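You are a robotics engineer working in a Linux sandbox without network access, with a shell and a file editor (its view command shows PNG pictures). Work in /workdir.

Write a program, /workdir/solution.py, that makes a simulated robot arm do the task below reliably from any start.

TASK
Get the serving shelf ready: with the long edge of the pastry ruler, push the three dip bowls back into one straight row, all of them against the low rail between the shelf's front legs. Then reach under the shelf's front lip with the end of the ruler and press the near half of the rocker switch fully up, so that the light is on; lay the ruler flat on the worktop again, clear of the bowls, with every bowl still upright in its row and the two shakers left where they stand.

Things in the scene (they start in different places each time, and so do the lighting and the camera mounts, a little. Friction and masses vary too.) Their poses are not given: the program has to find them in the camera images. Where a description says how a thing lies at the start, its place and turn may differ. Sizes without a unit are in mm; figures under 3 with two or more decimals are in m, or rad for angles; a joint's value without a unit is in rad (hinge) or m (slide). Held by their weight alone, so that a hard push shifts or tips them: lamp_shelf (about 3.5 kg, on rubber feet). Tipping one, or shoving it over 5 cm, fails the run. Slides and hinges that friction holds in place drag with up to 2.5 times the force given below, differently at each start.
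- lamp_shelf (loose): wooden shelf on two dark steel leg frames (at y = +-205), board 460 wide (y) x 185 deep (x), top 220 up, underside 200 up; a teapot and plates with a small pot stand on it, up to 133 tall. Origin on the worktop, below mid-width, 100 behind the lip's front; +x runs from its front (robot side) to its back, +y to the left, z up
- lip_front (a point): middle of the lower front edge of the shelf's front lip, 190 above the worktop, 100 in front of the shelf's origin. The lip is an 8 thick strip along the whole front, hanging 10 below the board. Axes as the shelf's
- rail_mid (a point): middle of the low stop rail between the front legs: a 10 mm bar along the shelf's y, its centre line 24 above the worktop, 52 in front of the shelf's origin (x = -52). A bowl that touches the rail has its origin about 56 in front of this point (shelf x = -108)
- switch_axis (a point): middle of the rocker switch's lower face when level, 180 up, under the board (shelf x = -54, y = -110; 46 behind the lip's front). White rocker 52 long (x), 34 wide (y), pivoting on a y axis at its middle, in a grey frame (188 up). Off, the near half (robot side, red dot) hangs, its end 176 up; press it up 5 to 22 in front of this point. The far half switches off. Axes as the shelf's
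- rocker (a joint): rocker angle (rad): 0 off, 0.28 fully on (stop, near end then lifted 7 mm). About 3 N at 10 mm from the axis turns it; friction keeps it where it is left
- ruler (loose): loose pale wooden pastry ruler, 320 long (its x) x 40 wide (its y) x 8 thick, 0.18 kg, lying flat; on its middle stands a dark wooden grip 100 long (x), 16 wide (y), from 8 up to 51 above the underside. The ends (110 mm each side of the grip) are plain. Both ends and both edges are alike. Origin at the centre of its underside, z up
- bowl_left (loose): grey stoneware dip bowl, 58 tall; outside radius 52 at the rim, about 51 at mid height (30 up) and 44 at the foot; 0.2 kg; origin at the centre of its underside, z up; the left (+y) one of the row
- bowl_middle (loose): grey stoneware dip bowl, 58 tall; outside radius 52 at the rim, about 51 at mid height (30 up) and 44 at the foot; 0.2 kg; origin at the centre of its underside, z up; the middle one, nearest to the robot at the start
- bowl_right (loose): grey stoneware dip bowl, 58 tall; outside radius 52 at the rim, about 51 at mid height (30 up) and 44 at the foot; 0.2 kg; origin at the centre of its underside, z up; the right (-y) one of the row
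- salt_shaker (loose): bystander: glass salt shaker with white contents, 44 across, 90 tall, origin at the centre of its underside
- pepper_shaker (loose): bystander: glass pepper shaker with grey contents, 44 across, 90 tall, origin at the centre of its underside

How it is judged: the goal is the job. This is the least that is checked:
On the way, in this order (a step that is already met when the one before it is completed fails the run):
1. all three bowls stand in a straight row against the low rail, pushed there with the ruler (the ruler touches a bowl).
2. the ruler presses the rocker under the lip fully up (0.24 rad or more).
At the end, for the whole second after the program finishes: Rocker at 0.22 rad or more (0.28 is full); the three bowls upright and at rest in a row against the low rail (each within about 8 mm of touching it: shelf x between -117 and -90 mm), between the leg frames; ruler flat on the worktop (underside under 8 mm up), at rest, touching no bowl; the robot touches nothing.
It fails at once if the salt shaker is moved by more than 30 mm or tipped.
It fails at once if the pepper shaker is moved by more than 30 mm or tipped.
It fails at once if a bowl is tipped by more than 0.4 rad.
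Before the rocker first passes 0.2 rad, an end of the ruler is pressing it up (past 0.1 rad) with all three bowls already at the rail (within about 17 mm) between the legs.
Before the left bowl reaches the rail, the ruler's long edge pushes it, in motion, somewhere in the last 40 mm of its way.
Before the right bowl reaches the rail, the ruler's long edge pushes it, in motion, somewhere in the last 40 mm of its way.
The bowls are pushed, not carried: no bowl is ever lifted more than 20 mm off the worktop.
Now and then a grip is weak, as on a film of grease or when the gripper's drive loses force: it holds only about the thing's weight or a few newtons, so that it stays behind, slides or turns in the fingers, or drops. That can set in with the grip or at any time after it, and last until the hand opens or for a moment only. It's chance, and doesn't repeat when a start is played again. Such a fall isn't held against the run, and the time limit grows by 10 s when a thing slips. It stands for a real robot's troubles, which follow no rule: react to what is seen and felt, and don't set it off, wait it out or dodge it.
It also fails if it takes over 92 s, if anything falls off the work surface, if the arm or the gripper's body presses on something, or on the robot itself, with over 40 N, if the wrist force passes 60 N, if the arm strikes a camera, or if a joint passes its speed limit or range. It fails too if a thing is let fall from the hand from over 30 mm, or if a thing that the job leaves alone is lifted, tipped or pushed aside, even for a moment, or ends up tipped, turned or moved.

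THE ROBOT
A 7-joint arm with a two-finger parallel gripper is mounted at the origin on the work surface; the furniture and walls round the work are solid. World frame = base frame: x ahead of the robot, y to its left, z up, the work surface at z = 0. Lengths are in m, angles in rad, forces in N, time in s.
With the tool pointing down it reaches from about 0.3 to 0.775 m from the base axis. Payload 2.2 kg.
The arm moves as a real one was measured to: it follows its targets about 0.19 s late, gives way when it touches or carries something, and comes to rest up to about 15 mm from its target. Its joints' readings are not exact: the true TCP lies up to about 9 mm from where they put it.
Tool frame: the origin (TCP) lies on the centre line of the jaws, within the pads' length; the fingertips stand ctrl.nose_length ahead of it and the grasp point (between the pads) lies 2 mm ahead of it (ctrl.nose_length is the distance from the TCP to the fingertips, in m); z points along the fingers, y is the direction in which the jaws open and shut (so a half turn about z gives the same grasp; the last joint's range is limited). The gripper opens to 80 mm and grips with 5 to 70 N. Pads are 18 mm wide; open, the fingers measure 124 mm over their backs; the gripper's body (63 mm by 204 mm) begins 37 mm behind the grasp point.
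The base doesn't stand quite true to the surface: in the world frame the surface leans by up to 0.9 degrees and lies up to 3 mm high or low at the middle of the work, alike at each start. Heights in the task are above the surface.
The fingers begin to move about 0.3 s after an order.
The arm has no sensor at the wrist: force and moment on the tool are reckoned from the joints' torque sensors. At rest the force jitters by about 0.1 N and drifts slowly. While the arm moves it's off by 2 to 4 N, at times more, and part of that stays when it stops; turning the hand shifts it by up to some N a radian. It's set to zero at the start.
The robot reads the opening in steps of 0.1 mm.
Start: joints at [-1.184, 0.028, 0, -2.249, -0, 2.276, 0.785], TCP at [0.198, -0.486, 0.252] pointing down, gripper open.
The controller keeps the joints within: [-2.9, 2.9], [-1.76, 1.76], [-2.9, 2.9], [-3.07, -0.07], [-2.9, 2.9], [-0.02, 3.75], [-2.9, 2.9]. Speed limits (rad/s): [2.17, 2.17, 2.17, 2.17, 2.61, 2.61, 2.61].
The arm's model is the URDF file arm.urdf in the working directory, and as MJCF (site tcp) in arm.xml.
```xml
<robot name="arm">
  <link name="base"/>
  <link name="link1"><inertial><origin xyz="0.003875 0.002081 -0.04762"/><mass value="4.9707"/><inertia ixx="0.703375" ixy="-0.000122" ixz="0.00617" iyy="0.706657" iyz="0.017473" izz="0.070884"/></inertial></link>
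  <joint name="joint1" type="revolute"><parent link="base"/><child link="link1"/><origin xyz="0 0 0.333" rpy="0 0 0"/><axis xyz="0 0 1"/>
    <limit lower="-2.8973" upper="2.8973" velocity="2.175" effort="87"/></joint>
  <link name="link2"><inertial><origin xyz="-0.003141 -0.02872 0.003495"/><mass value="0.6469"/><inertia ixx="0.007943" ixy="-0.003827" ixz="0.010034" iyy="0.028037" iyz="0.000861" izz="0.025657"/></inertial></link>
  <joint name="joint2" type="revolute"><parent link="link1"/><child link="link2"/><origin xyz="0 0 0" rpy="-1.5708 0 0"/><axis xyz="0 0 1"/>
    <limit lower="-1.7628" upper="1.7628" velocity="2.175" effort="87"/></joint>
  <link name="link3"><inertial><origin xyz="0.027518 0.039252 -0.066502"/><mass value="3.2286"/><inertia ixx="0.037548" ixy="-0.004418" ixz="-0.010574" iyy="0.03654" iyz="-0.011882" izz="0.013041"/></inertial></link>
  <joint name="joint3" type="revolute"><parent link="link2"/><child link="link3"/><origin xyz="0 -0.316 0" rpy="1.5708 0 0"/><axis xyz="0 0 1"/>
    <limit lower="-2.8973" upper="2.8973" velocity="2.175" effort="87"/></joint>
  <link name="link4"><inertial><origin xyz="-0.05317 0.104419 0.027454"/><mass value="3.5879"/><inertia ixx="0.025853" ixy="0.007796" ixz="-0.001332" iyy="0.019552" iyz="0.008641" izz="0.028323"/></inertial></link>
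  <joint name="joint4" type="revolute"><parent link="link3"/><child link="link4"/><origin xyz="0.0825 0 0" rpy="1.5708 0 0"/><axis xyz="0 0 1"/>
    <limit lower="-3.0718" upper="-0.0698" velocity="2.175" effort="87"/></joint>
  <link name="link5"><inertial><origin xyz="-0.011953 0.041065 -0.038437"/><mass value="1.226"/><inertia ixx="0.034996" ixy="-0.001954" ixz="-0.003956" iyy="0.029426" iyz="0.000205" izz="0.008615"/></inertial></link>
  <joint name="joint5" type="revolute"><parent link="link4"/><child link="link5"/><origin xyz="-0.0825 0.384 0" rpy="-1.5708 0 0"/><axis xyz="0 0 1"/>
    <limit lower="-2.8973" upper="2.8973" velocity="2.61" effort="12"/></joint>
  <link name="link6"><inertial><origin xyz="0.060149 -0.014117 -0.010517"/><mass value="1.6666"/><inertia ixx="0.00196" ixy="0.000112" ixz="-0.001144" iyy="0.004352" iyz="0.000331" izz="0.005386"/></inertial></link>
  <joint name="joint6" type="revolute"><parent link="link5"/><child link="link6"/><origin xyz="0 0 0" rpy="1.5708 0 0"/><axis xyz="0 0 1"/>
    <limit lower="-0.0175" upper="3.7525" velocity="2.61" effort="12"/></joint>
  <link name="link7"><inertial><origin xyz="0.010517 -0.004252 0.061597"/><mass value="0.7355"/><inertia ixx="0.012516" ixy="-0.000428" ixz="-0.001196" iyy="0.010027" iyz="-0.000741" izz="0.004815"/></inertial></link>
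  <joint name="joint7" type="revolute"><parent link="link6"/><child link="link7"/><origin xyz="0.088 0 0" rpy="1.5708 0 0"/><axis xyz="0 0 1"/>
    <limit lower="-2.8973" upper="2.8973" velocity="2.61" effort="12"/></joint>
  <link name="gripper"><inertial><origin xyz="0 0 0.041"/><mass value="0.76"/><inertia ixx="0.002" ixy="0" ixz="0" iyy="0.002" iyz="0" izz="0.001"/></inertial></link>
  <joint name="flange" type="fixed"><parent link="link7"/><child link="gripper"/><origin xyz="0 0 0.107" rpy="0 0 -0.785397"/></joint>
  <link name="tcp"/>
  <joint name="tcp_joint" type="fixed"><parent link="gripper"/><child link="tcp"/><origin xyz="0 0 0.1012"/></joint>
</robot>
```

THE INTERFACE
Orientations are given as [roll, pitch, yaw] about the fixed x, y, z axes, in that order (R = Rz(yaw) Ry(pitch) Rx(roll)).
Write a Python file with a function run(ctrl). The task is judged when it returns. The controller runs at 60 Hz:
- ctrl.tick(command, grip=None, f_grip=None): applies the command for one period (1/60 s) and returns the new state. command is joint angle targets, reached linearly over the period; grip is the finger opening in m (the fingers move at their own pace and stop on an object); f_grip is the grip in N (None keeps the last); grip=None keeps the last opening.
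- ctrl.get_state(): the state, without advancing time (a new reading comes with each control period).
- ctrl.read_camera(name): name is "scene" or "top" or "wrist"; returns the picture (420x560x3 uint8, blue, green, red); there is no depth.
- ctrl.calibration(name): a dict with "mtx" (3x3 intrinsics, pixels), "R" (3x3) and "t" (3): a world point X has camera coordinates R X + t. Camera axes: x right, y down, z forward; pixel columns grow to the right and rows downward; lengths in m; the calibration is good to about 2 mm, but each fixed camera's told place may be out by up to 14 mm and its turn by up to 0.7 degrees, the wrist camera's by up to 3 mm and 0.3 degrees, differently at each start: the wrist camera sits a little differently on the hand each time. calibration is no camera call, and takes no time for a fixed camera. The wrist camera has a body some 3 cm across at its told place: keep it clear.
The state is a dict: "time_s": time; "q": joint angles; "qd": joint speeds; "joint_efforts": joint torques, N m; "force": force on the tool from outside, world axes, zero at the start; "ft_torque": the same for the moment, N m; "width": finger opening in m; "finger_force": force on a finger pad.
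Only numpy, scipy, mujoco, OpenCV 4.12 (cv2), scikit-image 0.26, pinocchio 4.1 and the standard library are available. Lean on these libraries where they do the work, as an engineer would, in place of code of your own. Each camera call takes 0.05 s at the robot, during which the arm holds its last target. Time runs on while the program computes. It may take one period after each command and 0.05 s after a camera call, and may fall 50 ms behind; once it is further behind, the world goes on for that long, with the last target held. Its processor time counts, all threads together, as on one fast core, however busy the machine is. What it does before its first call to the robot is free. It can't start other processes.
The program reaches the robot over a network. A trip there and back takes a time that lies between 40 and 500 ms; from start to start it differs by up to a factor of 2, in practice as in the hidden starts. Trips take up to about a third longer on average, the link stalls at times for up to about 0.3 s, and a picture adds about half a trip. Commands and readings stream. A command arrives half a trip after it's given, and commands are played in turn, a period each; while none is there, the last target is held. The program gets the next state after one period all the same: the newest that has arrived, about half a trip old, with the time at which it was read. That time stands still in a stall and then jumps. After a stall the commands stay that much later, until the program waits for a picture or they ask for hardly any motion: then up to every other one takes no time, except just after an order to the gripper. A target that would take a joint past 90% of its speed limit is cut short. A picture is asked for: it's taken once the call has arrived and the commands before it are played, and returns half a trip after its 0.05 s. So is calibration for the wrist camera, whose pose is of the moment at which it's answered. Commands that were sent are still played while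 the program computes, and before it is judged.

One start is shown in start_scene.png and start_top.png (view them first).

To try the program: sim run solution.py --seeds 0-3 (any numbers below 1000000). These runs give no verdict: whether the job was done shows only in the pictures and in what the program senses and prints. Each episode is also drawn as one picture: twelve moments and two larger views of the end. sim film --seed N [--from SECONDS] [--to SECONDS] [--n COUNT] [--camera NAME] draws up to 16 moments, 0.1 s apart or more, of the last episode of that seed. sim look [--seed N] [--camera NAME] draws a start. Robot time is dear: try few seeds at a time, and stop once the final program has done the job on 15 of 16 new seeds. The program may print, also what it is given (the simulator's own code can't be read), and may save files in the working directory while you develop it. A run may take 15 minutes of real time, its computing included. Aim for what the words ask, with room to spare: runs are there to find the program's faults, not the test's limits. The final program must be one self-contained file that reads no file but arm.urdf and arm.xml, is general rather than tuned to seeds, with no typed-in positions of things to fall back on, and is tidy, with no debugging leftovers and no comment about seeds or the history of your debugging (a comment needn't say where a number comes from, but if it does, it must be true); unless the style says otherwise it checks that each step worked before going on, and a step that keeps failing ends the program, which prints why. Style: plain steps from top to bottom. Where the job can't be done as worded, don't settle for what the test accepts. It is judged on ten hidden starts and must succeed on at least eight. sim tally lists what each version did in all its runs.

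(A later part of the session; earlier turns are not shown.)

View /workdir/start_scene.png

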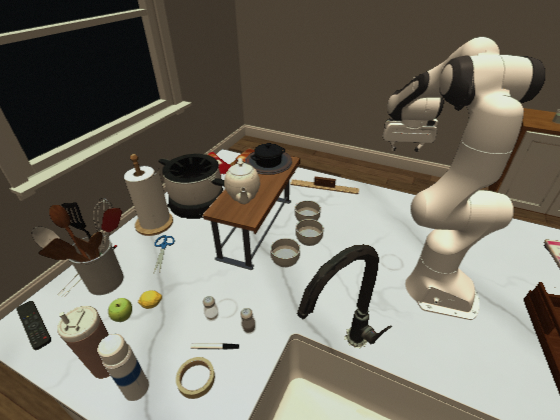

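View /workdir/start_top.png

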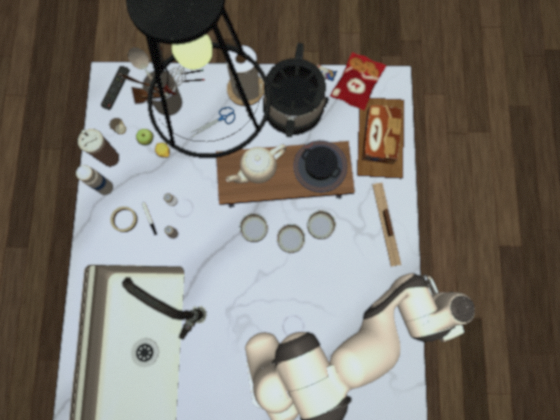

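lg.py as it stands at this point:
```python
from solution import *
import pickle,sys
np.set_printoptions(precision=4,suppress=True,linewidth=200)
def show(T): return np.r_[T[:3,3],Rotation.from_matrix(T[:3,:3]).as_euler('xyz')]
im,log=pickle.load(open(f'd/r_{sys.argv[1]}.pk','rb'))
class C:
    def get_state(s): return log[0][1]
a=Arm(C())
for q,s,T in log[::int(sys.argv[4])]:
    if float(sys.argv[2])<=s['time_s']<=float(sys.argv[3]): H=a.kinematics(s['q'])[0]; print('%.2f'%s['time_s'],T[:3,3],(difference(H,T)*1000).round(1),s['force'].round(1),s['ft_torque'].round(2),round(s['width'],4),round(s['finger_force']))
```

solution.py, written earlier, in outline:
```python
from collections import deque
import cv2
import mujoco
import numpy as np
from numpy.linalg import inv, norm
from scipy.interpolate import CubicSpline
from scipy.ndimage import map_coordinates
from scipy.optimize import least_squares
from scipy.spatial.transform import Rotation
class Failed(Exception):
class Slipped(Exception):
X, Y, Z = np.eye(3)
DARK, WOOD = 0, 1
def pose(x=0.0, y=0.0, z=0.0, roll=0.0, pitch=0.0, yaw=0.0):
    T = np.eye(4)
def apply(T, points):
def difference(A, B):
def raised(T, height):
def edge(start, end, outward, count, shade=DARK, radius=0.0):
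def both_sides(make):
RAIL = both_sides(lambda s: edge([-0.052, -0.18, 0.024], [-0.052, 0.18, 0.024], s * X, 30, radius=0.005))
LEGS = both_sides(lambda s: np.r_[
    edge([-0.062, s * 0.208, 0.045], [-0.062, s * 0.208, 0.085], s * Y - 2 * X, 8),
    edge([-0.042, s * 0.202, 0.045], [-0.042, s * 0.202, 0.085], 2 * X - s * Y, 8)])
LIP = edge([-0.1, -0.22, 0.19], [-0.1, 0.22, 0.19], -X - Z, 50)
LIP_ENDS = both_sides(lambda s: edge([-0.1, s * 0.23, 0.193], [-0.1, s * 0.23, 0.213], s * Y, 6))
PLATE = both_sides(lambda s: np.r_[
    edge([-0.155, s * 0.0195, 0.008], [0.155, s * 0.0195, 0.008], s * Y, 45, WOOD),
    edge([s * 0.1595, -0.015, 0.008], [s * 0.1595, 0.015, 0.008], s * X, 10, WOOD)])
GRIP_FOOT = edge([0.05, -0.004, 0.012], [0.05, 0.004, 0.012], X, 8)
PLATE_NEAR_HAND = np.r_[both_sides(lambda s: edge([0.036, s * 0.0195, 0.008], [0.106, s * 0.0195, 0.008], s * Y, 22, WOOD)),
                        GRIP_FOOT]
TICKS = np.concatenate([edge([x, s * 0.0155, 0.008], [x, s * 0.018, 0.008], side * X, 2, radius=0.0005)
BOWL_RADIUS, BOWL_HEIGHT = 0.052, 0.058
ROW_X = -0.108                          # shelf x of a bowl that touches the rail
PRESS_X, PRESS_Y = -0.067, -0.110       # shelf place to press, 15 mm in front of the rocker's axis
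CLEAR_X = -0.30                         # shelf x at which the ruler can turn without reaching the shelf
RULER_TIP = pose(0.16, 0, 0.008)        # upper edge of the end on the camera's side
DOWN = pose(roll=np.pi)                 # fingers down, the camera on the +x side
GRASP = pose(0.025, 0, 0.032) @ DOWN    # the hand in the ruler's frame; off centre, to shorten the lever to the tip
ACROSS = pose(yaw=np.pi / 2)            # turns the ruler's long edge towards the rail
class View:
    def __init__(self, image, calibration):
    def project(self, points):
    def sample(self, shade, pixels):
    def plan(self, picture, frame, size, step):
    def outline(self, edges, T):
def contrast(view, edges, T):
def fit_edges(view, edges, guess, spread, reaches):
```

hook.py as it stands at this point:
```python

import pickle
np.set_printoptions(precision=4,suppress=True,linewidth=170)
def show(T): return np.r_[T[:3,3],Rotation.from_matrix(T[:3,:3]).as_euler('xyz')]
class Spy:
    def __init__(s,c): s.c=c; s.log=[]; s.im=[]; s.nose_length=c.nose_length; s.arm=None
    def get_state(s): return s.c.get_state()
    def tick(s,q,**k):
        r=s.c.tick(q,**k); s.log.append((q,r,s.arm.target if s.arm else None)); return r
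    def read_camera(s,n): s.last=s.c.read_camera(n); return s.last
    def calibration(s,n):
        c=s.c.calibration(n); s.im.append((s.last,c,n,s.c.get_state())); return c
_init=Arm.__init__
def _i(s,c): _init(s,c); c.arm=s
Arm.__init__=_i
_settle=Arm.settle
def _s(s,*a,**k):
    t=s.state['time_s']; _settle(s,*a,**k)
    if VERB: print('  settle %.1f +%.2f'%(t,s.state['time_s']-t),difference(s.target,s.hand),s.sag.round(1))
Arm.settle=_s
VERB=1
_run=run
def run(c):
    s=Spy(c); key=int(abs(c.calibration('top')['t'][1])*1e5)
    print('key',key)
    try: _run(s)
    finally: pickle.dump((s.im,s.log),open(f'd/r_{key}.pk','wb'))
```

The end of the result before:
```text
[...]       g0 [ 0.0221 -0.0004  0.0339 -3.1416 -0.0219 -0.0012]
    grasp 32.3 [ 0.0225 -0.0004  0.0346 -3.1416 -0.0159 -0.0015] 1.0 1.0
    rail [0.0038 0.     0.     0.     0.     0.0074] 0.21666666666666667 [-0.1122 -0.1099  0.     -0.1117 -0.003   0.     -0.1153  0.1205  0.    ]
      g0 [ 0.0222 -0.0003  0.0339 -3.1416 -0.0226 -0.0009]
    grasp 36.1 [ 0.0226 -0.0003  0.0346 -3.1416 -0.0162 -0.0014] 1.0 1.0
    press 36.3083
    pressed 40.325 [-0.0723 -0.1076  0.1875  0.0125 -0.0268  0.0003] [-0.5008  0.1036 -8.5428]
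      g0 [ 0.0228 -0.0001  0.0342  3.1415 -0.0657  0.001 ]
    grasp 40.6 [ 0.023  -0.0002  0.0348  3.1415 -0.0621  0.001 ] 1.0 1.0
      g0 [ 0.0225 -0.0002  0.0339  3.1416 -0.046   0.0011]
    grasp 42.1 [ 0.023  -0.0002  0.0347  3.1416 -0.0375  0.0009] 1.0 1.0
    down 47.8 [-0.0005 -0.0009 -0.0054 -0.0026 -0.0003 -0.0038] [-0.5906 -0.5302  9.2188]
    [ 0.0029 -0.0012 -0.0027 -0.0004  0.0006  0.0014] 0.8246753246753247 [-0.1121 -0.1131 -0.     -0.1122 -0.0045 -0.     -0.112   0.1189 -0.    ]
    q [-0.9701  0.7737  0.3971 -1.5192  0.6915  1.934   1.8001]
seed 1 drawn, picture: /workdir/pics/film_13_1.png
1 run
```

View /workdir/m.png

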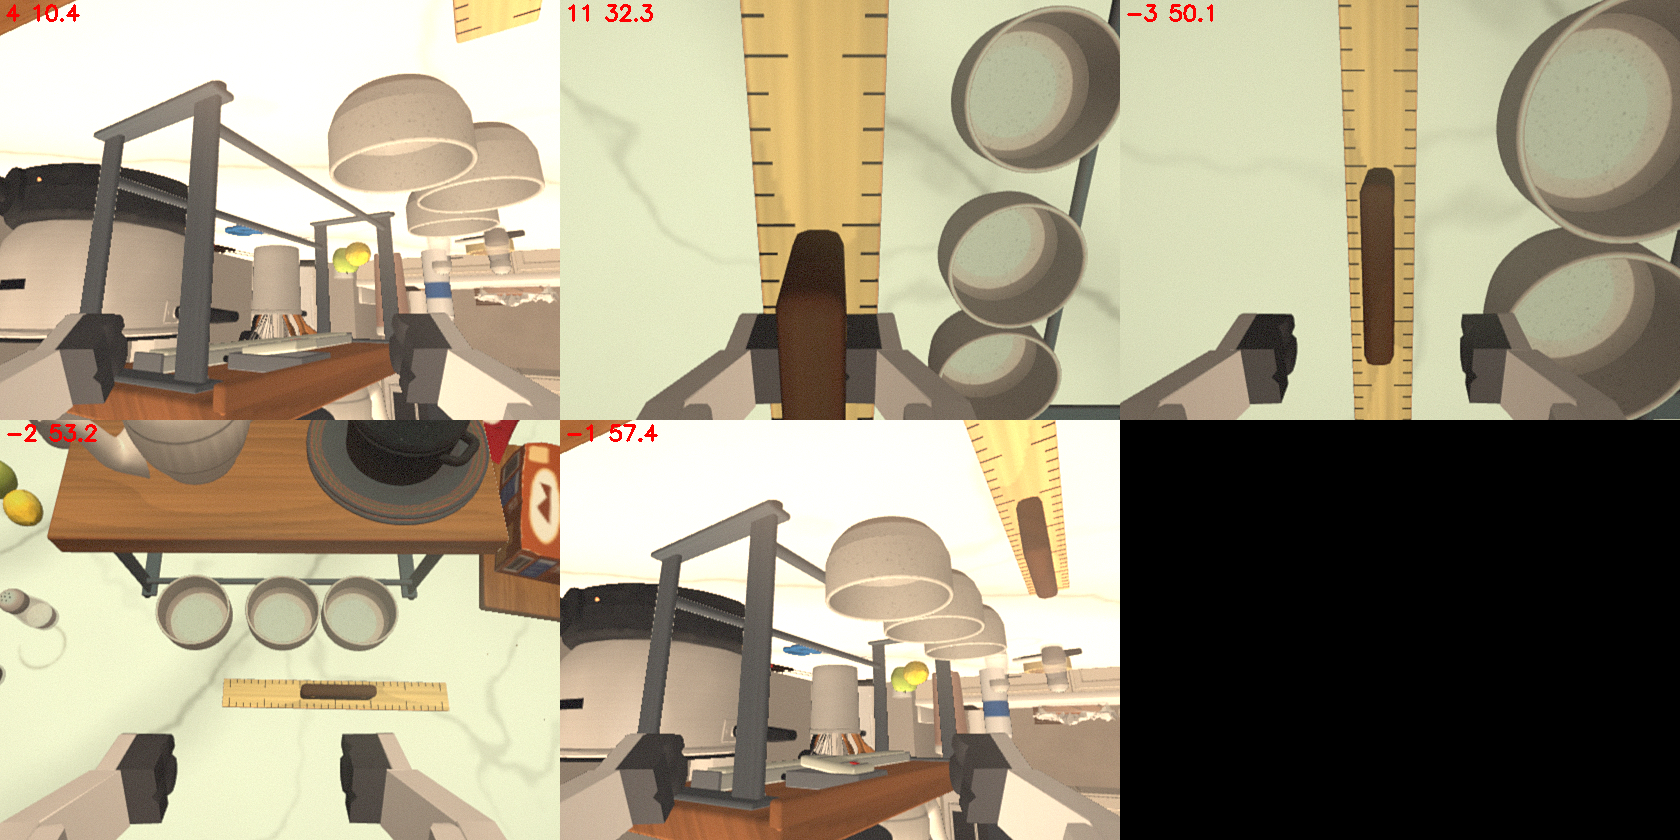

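```bash
cd /workdir; cat > t9.py <<'E'
from solution import *
import pickle
im,log=pickle.load(open('d/r_53321.pk','rb'))
sh=pose(0.746,0.0036,0.0093,-0.0124,0.0061,0.116)
L=[]
for i in (4,-1):
    v=View(*im[i][:2]); I=cv2.resize(v.image[300:400,190:370],None,fx=8,fy=8,interpolation=2); J=I.copy()
    for a,c in ((-.14,(255,0,0)),(.14,(0,255,0))):
        P=v.project(apply(sh@pose(-.054,-.11,.18,pitch=a),[[-.026,-.017,0],[-.026,.017,0],[.026,.017,0],[.026,-.017,0]]))
        cv2.polylines(J,[((P-[190,300]+.5)*8).astype(int)],True,c,1)
    L.append(np.vstack([I[::-1,::-1],J[::-1,::-1]]))
cv2.imwrite('m.png',cv2.resize(np.hstack(L),None,fx=.7,fy=.7))
E
python3 t9.py
```

View /workdir/m.png

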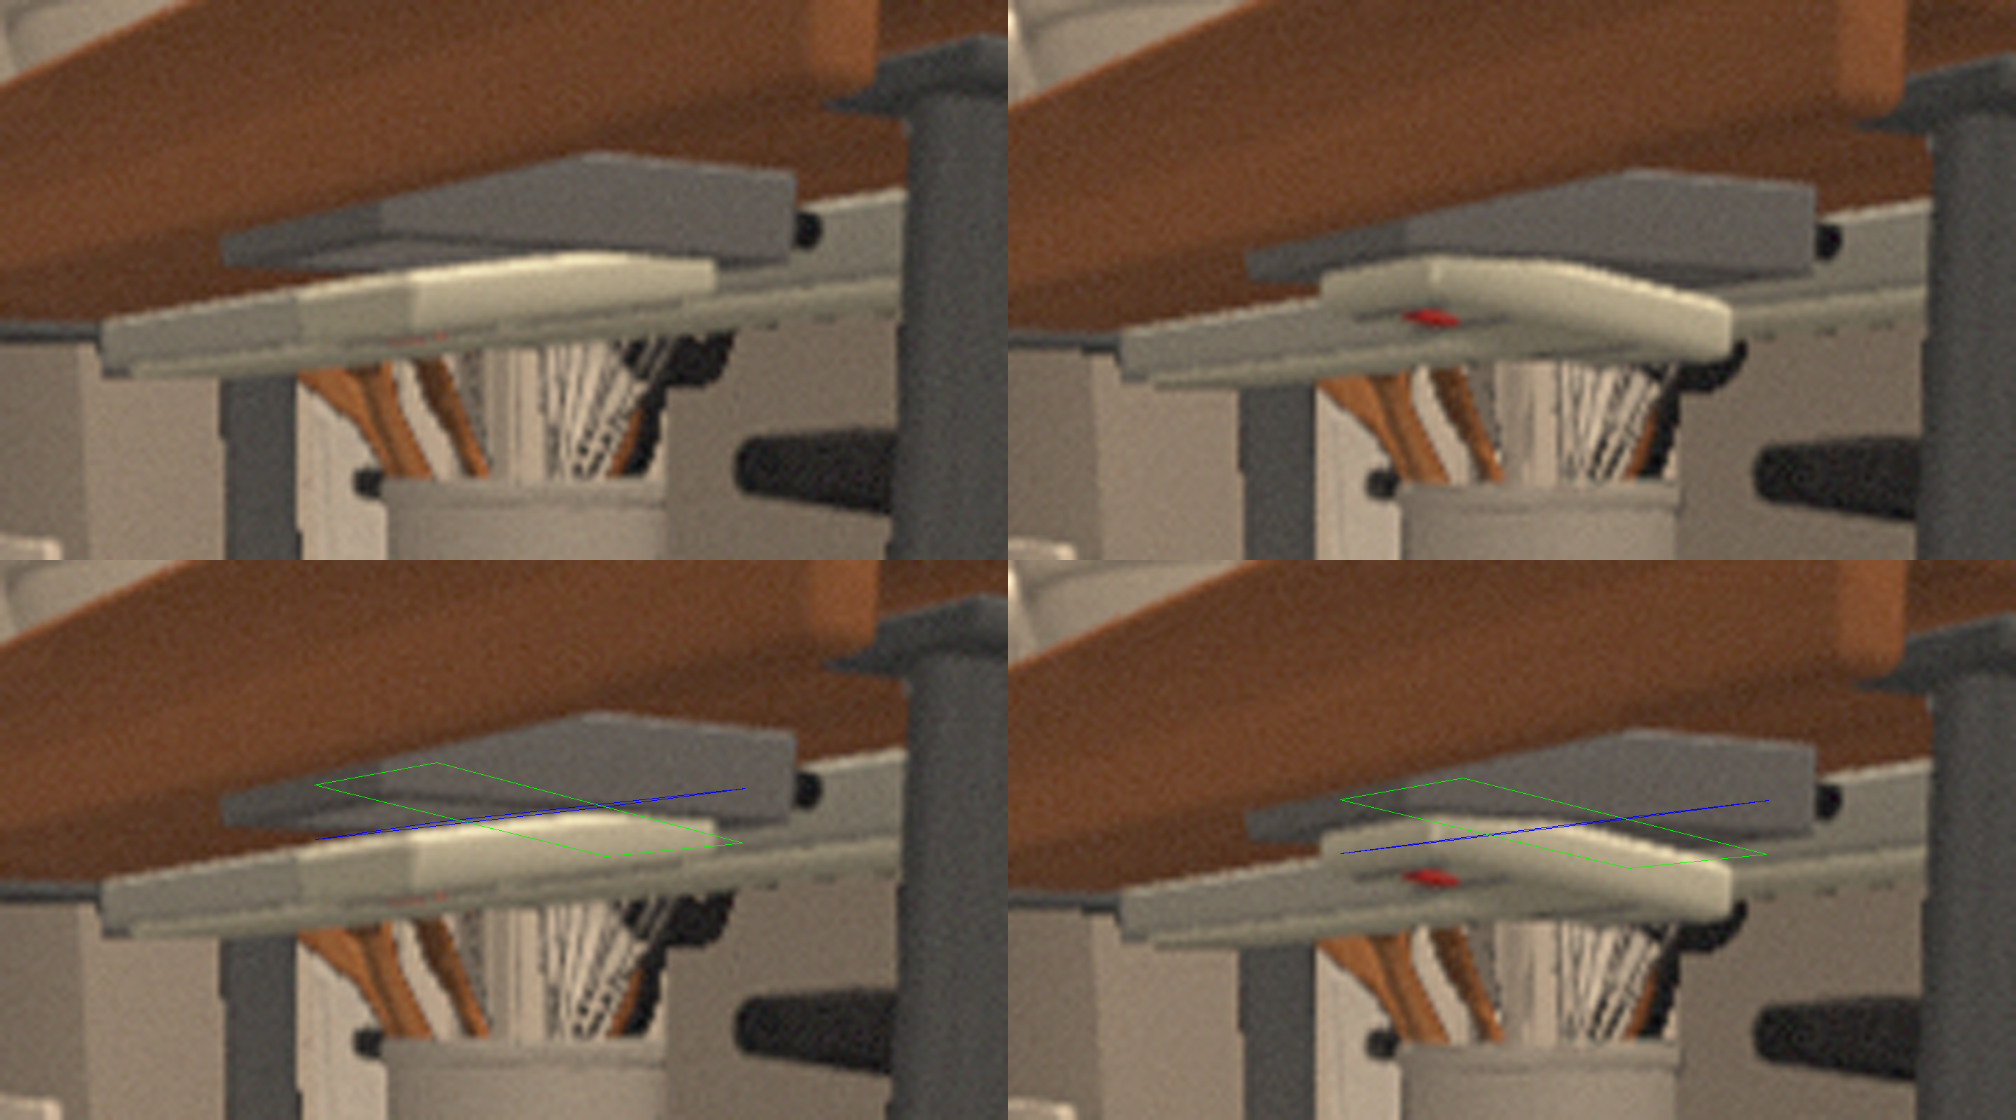

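```bash
cd /workdir; python3 lg.py 53321 27.5 29.4 6; cat > t10.py <<'E'
from solution import *
import pickle
np.set_printoptions(precision=4,suppress=True,linewidth=200)
im,log=pickle.load(open('d/r_53321.pk','rb'))
sh=pose(0.746,0.0036,0.0093,-0.0124,0.0061,0.116)
v=View(*im[-2][:2]); s2,ok=fit_edges(v,np.r_[RAIL,LEGS,LIP,LIP_ENDS],sh,[.01,.01,.005,.005,.005,.02],(8,4,2))
L=[]
for z in (.024,.058):
    p=v.plan(v.image,s2@pose(-.108,0,z),(.16,.44),.0003); c=np.array(p.shape[1::-1])//2
    if z>.05:
        for y in (-.1131,-.0045,.1189): cv2.circle(p,(c[0],c[1]+int(y/.0003)),int(.052/.0003),(0,0,255),1)
    else:
        for x in (.051,.061): cv2.line(p,(c[0]+int(x/.0003),0),(c[0]+int(x/.0003),2000),(0,0,255),1)
    L.append(p)
cv2.imwrite('m.png',np.hstack(L))
E
python3 t10.py
```

View /workdir/m.png

```text
27.51 [0.5325 0.0057 0.0671] [-13.5  -2.1   0.8  -1.8  15.4   1.9] [-6.3  6.8 -3.6] [-0.1   0.89  0.5 ] 0.0156 70
27.61 [0.5359 0.0061 0.067 ] [-13.5  -2.1   0.7  -1.8  15.3   1.8] [-6.2  7.3 -2.3] [0.   0.87 0.5 ] 0.0156 70
27.71 [0.5393 0.0065 0.067 ] [-13.5  -2.1   0.7  -1.7  15.1   1.8] [-5.5  7.6 -1.7] [0.06 0.84 0.46] 0.0156 70
27.81 [0.5428 0.0069 0.0669] [-13.5  -2.1   0.6  -1.7  15.1   1.7] [-5.7  8.3 -1.1] [0.13 0.83 0.47] 0.0156 70
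27.91 [0.5462 0.0073 0.0669] [-13.4  -2.1   0.6  -1.6  14.9   1.6] [-5.3  8.7 -2.9] [-0.02  0.87  0.45] 0.0156 70
28.01 [0.5496 0.0077 0.0669] [-13.4  -2.1   0.6  -1.6  14.8   1.6] [-5.2  8.  -1.5] [0.07 0.85 0.43] 0.0156 70
28.11 [0.5531 0.0081 0.0668] [-13.4  -2.    0.5  -1.5  14.7   1.5] [-4.5  7.8 -2.2] [0.   0.86 0.38] 0.0156 70
28.21 [0.5565 0.0085 0.0668] [-13.3  -2.1   0.5  -1.5  14.4   1.4] [-4.1  8.1 -3.6] [-0.11  0.89  0.34] 0.0156 70
28.31 [0.5599 0.0089 0.0667] [-13.2  -2.1   0.5  -1.5  14.    1.3] [-4.1  7.5 -2.9] [-0.06  0.87  0.34] 0.0156 70
28.41 [0.5634 0.0093 0.0667] [-13.1  -2.    0.4  -1.4  13.8   1.3] [-4.5  5.9 -3. ] [-0.09  0.89  0.34] 0.0156 70
28.51 [0.5668 0.0097 0.0667] [-13.   -2.    0.4  -1.3  13.4   1.3] [-5.1  6.3 -2.2] [-0.02  0.89  0.39] 0.0156 70
28.61 [0.5702 0.0101 0.0666] [-12.9  -2.    0.3  -1.3  13.1   1.2] [-4.8  6.9 -3.2] [-0.08  0.91  0.39] 0.0156 70
28.71 [0.5737 0.0105 0.0666] [-12.8  -1.9   0.3  -1.2  12.7   1.2] [-5.8  7.3 -3.9] [-0.16  0.98  0.46] 0.0156 70
28.81 [0.5742 0.0105 0.0666] [-11.7  -1.7  -0.5  -1.4  13.4   2.5] [-8.6  6.1 -2.2] [-0.16  1.74  0.63] 0.0156 70
28.91 [0.5742 0.0105 0.0666] [-11.6  -1.6  -1.4  -1.4  15.8   3. ] [-9.9  7.1 -2.4] [-0.24  2.02  0.62] 0.0156 70
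29.01 [0.5742 0.0105 0.0666] [-11.6  -1.6  -2.   -1.3  16.6   3. ] [-9.4  7.5 -2.1] [-0.18  1.94  0.59] 0.0156 70
29.11 [0.5742 0.0105 0.0666] [-11.6  -1.6  -2.2  -1.3  17.    3.1] [-9.   7.9 -2.3] [-0.16  1.91  0.58] 0.0156 70
29.21 [0.5742 0.0105 0.0666] [-11.6  -1.6  -2.2  -1.3  16.9   3. ] [-9.   7.9 -2.3] [-0.17  1.91  0.58] 0.0156 70
29.31 [0.5742 0.0105 0.0666] [-11.6  -1.6  -2.1  -1.3  16.9   3. ] [-9.   7.9 -2.3] [-0.16  1.91  0.58] 0.0156 70
```

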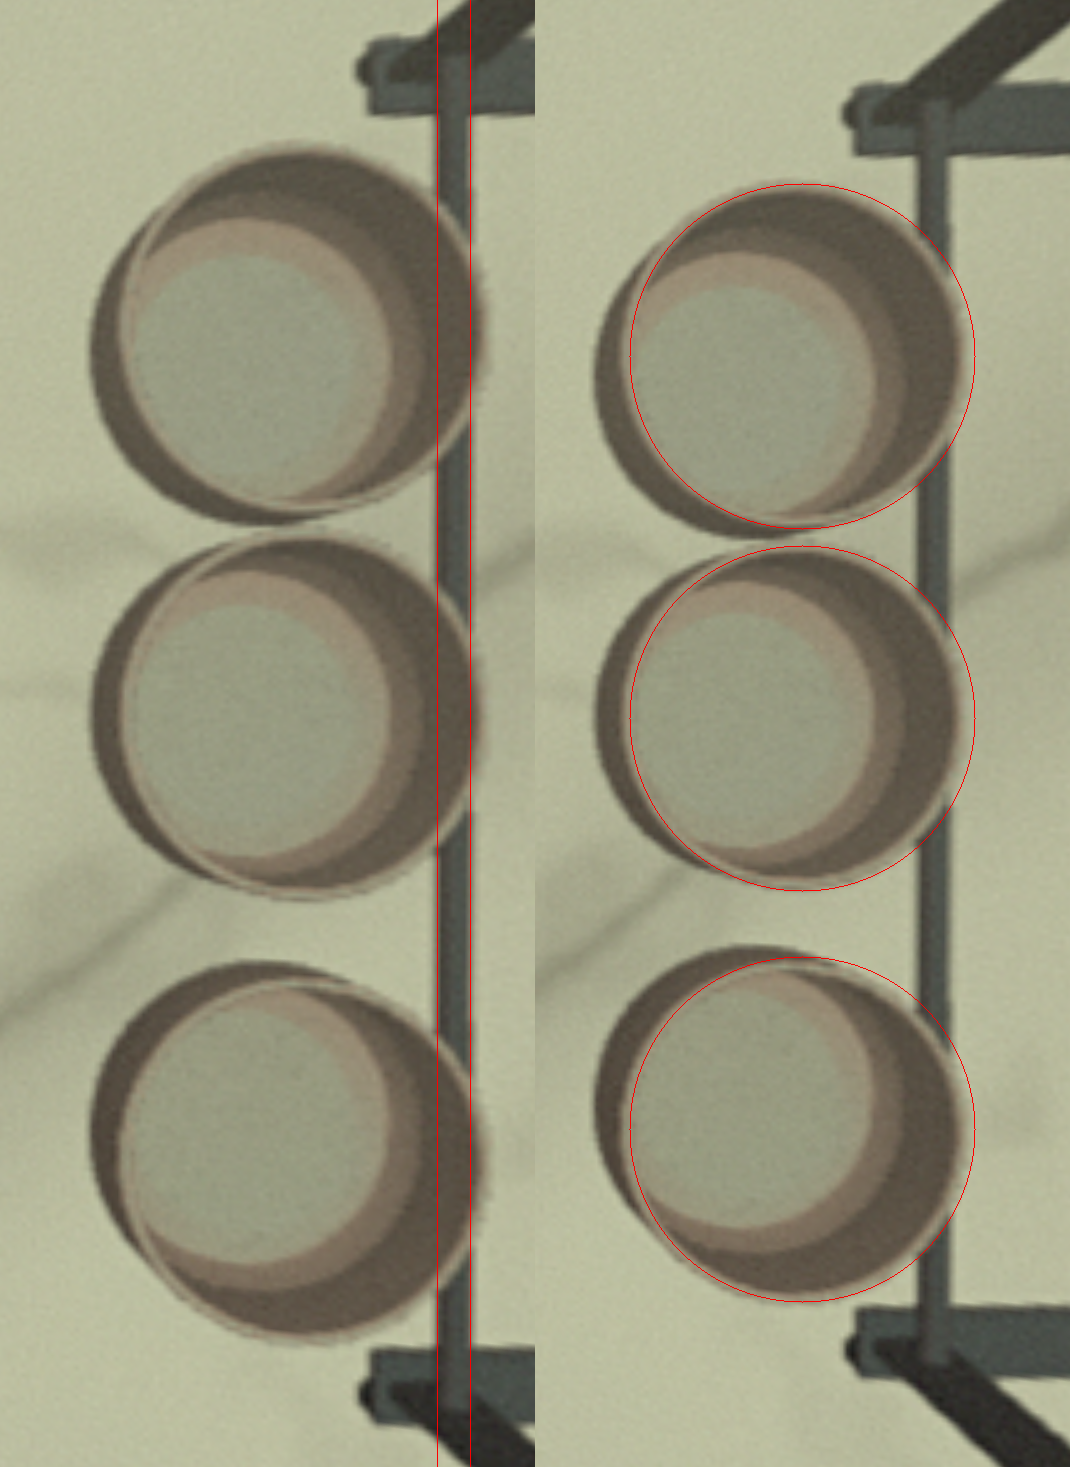

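```bash
cd /workdir; cat > t11.py <<'E'
from solution import *
import pickle,time
np.set_printoptions(precision=4,suppress=True,linewidth=200)
def refine(view,bowl):
    camera = inv(view.from_world @ bowl)[:3, 3]
    a=np.linspace(0,2*np.pi,60,endpoint=False); out=np.c_[np.cos(a),np.sin(a),0*a]
    near = out@camera>0.052
    r=np.where(near,.0525,.049)[:,None]
    E=np.c_[r*out+.0575*Z,np.cross(Z,out),np.where(near[:,None],-out,out),0*a,0*a]
    E=E[np.abs(out@camera-.052)>.03]
    T,ok=fit_edges(view,E,bowl,[.003,.003,0,0,0,0],(3,2)); return T[:3,3],ok.mean()
def rocker_angle(view,shelf):
    lower=edge([-.023,-.017,0],[.023,-.017,0],Z,16); upper=edge([-.023,-.017,.008],[.023,-.017,.008],-Z,16)
    best=[]
    for angle in np.arange(-.04,.34,.02):
        turn=pose(pitch=angle-.14)
        E=np.r_[lower,upper[apply(turn,upper[:,:3])[:,2]<.008]]
        best+=[(contrast(view,E,shelf@pose(-.054+dx,-.11,.18+dz)@turn),angle,dx,dz) for dx in (-.006,0,.006) for dz in np.arange(-.012,.012,.001)]
    print([round(max(b[0] for b in best if b[1]==a),3) for a in sorted({b[1] for b in best})])
    return max(best)
for key,sh,iv in ((53321,pose(0.746,0.0036,0.0093,-0.0124,0.0061,0.116),(11,-2)),(57674,pose(0.7176,0.037,0.0097,-0.0111,0.0003,-0.1065),(10,))):
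    im,log=pickle.load(open(f'd/r_{key}.pk','rb'))
    for i in iv:
        v=View(*im[i][:2])
        s2,ok=fit_edges(v,np.r_[RAIL,LEGS,LIP,LIP_ENDS],sh,[.01,.01,.005,.005,.005,.02],(8,4,2)) if i<0 else fit_edges(v, RAIL, sh, [0.01, 0, 0, 0, 0, 0.003], (8, 3, 2))
        b=find_bowls(v,s2@pose(-.14),(.2,.5)); print(apply(inv(s2),b)[:,0],[(round(apply(inv(s2),c)[0],4),round(o,2)) for c,o in (refine(v,pose(*x)) for x in b)],(inv(sh)@s2)[0,3])
    if key==53321:
        for i in (4,-1): t=time.time(); print(rocker_angle(View(*im[i][:2]),sh),time.time()-t)
E
python3 t11.py | sed 's/np.float..//g'
```

```text
[-0.1114 -0.1118 -0.1159] [((-0.1096), (0.62)), ((-0.1107), (0.69)), ((-0.1128), (0.43))] 0.0036023472979208604
[-0.1121 -0.1122 -0.112 ] [((-0.1093), (0.96)), ((-0.1091), (0.98)), ((-0.1094), (0.98))] 0.002882074253114264
[(0.205), (0.209), (0.195), (0.194), (0.187), (0.168), (0.166), (0.171), (0.182), (0.15), (0.182), (0.186), (0.186), (0.186), (0.187), (0.178), (0.161), (0.147), (0.134)]
((0.20851536), (-0.02), -0.006, (-0.007999999999999997)) 0.23589038848876953
[(0.053), (0.067), (0.086), (0.107), (0.124), (0.146), (0.159), (0.169), (0.173), (0.137), (0.166), (0.177), (0.188), (0.215), (0.224), (0.229), (0.231), (0.231), (0.229)]
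((0.23115744), (0.30000000000000004), -0.006, (-0.008999999999999998)) 0.23100018501281738
[-0.1122 -0.1124 -0.1198] [((-0.1113), (0.56)), ((-0.1118), (0.7)), ((-0.1162), (0.14))] 0.005342385330486921
```

```bash
cd /workdir; cat > t12.py <<'E'
from solution import *
import pickle
im,log=pickle.load(open('d/r_53321.pk','rb')); sh=pose(0.746,0.0036,0.0093,-0.0124,0.0061,0.116)
L=[]
for i in (4,-1):
    v=View(*im[i][:2]); F=sh@pose(-.054,-.127,.18,roll=-np.pi/2)
    p=v.plan(v.image,F,(.1,.06),.0001); d=v.plan(v.maps[0],F,(.1,.06),.0001)
    L.append(np.vstack([p,cv2.applyColorMap(np.uint8(np.clip(d*300+30,0,255)),cv2.COLORMAP_TURBO)]))
cv2.imwrite('m.png',np.hstack(L))
E
python3 t12.py
```

View /workdir/m.png

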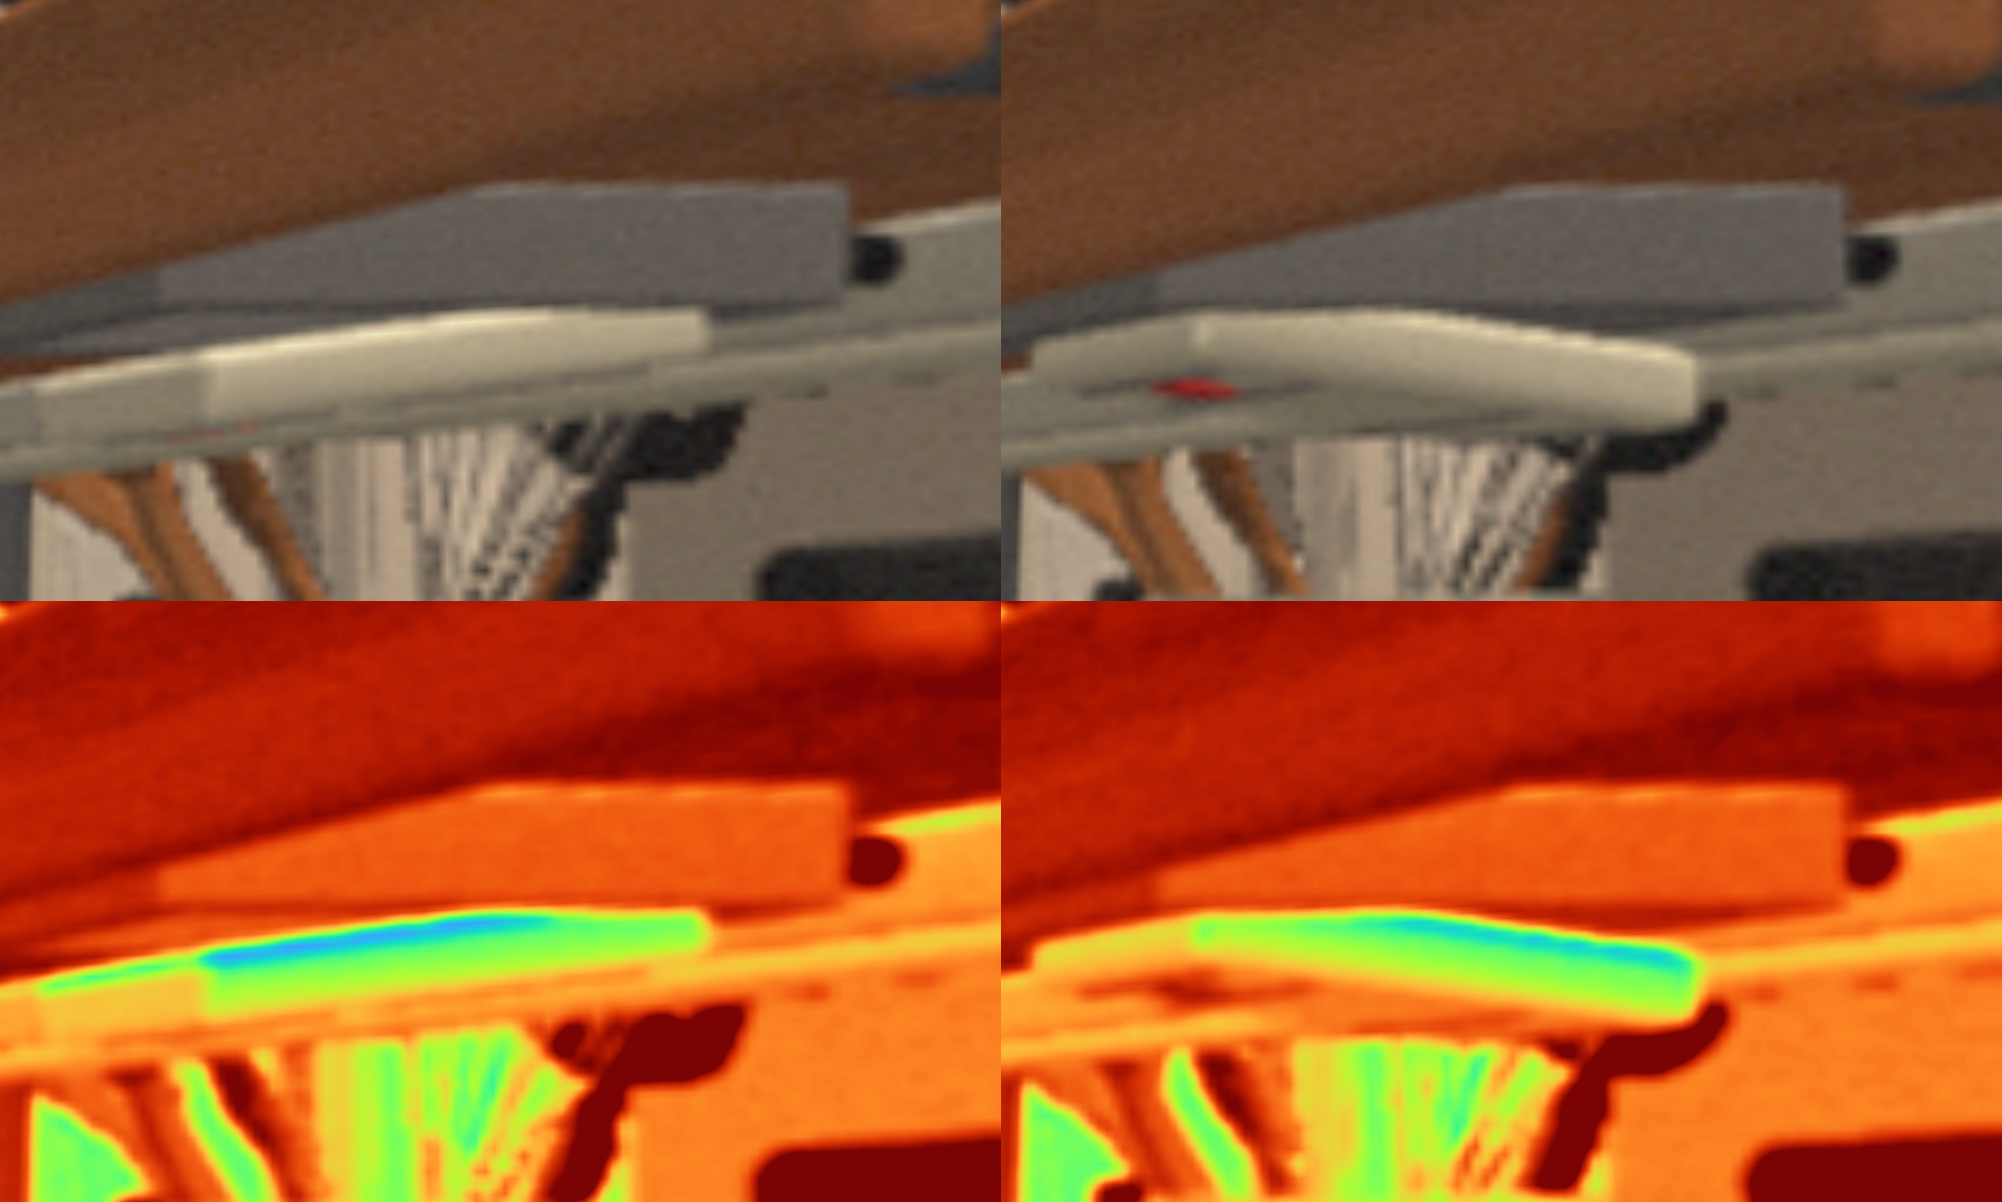

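```bash
cd /workdir; cat > t13.py <<'E'
from solution import *
import pickle
def rocker_angle(view, shelf, step=0.00025):
    side = shelf @ pose(-0.054, -0.127, 0.18, roll=np.pi / 2)
    bright = -view.plan(view.maps[DARK], side, (0.1, 0.05), step)
    z, x = np.mgrid[-56:57, -120:121] * step
    scores = {}
    for angle in np.arange(-0.06, 0.36, 0.01):
        along, up = x * np.cos(angle - 0.14) - z * np.sin(angle - 0.14), z * np.cos(angle - 0.14) + x * np.sin(angle - 0.14)
        depth = np.minimum.reduce([0.025 - np.abs(along), up - 0.0005, 0.008 - up, 0.008 - z])
        kernel = depth * np.exp(-0.5 * (depth / 0.001) ** 2)
        kernel = kernel.clip(0) / kernel.clip(0).sum() - kernel.clip(None, 0) / kernel.clip(None, 0).sum()
        S=cv2.matchTemplate(bright, np.float32(kernel), cv2.TM_CCORR)
        scores[angle] = S.max()
    print(np.round(list(scores.values()),3))
    return max(scores, key=scores.get)
im,log=pickle.load(open('d/r_53321.pk','rb')); sh=pose(0.746,0.0036,0.0093,-0.0124,0.0061,0.116)
for i in (4,-1): print(rocker_angle(View(*im[i][:2]),sh@pose(-.004,0,-.005)))
E
python3 t13.py
```

```text
[0.229 0.237 0.243 0.248 0.25  0.251 0.251 0.248 0.244 0.238 0.233 0.227
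 0.221 0.215 0.21  0.204 0.199 0.195 0.191 0.187 0.184 0.182 0.179 0.177
 0.174 0.172 0.17  0.167 0.164 0.162 0.159 0.157 0.155 0.153 0.15  0.148
 0.147 0.144 0.141 0.138 0.135 0.131]
-0.009999999999999988
[0.118 0.122 0.125 0.129 0.132 0.134 0.136 0.138 0.139 0.14  0.141 0.141
 0.142 0.142 0.143 0.143 0.143 0.145 0.148 0.156 0.164 0.173 0.183 0.192
 0.202 0.211 0.219 0.227 0.235 0.242 0.249 0.254 0.258 0.261 0.264 0.265
 0.264 0.262 0.261 0.257 0.252 0.246]
0.2900000000000001
```

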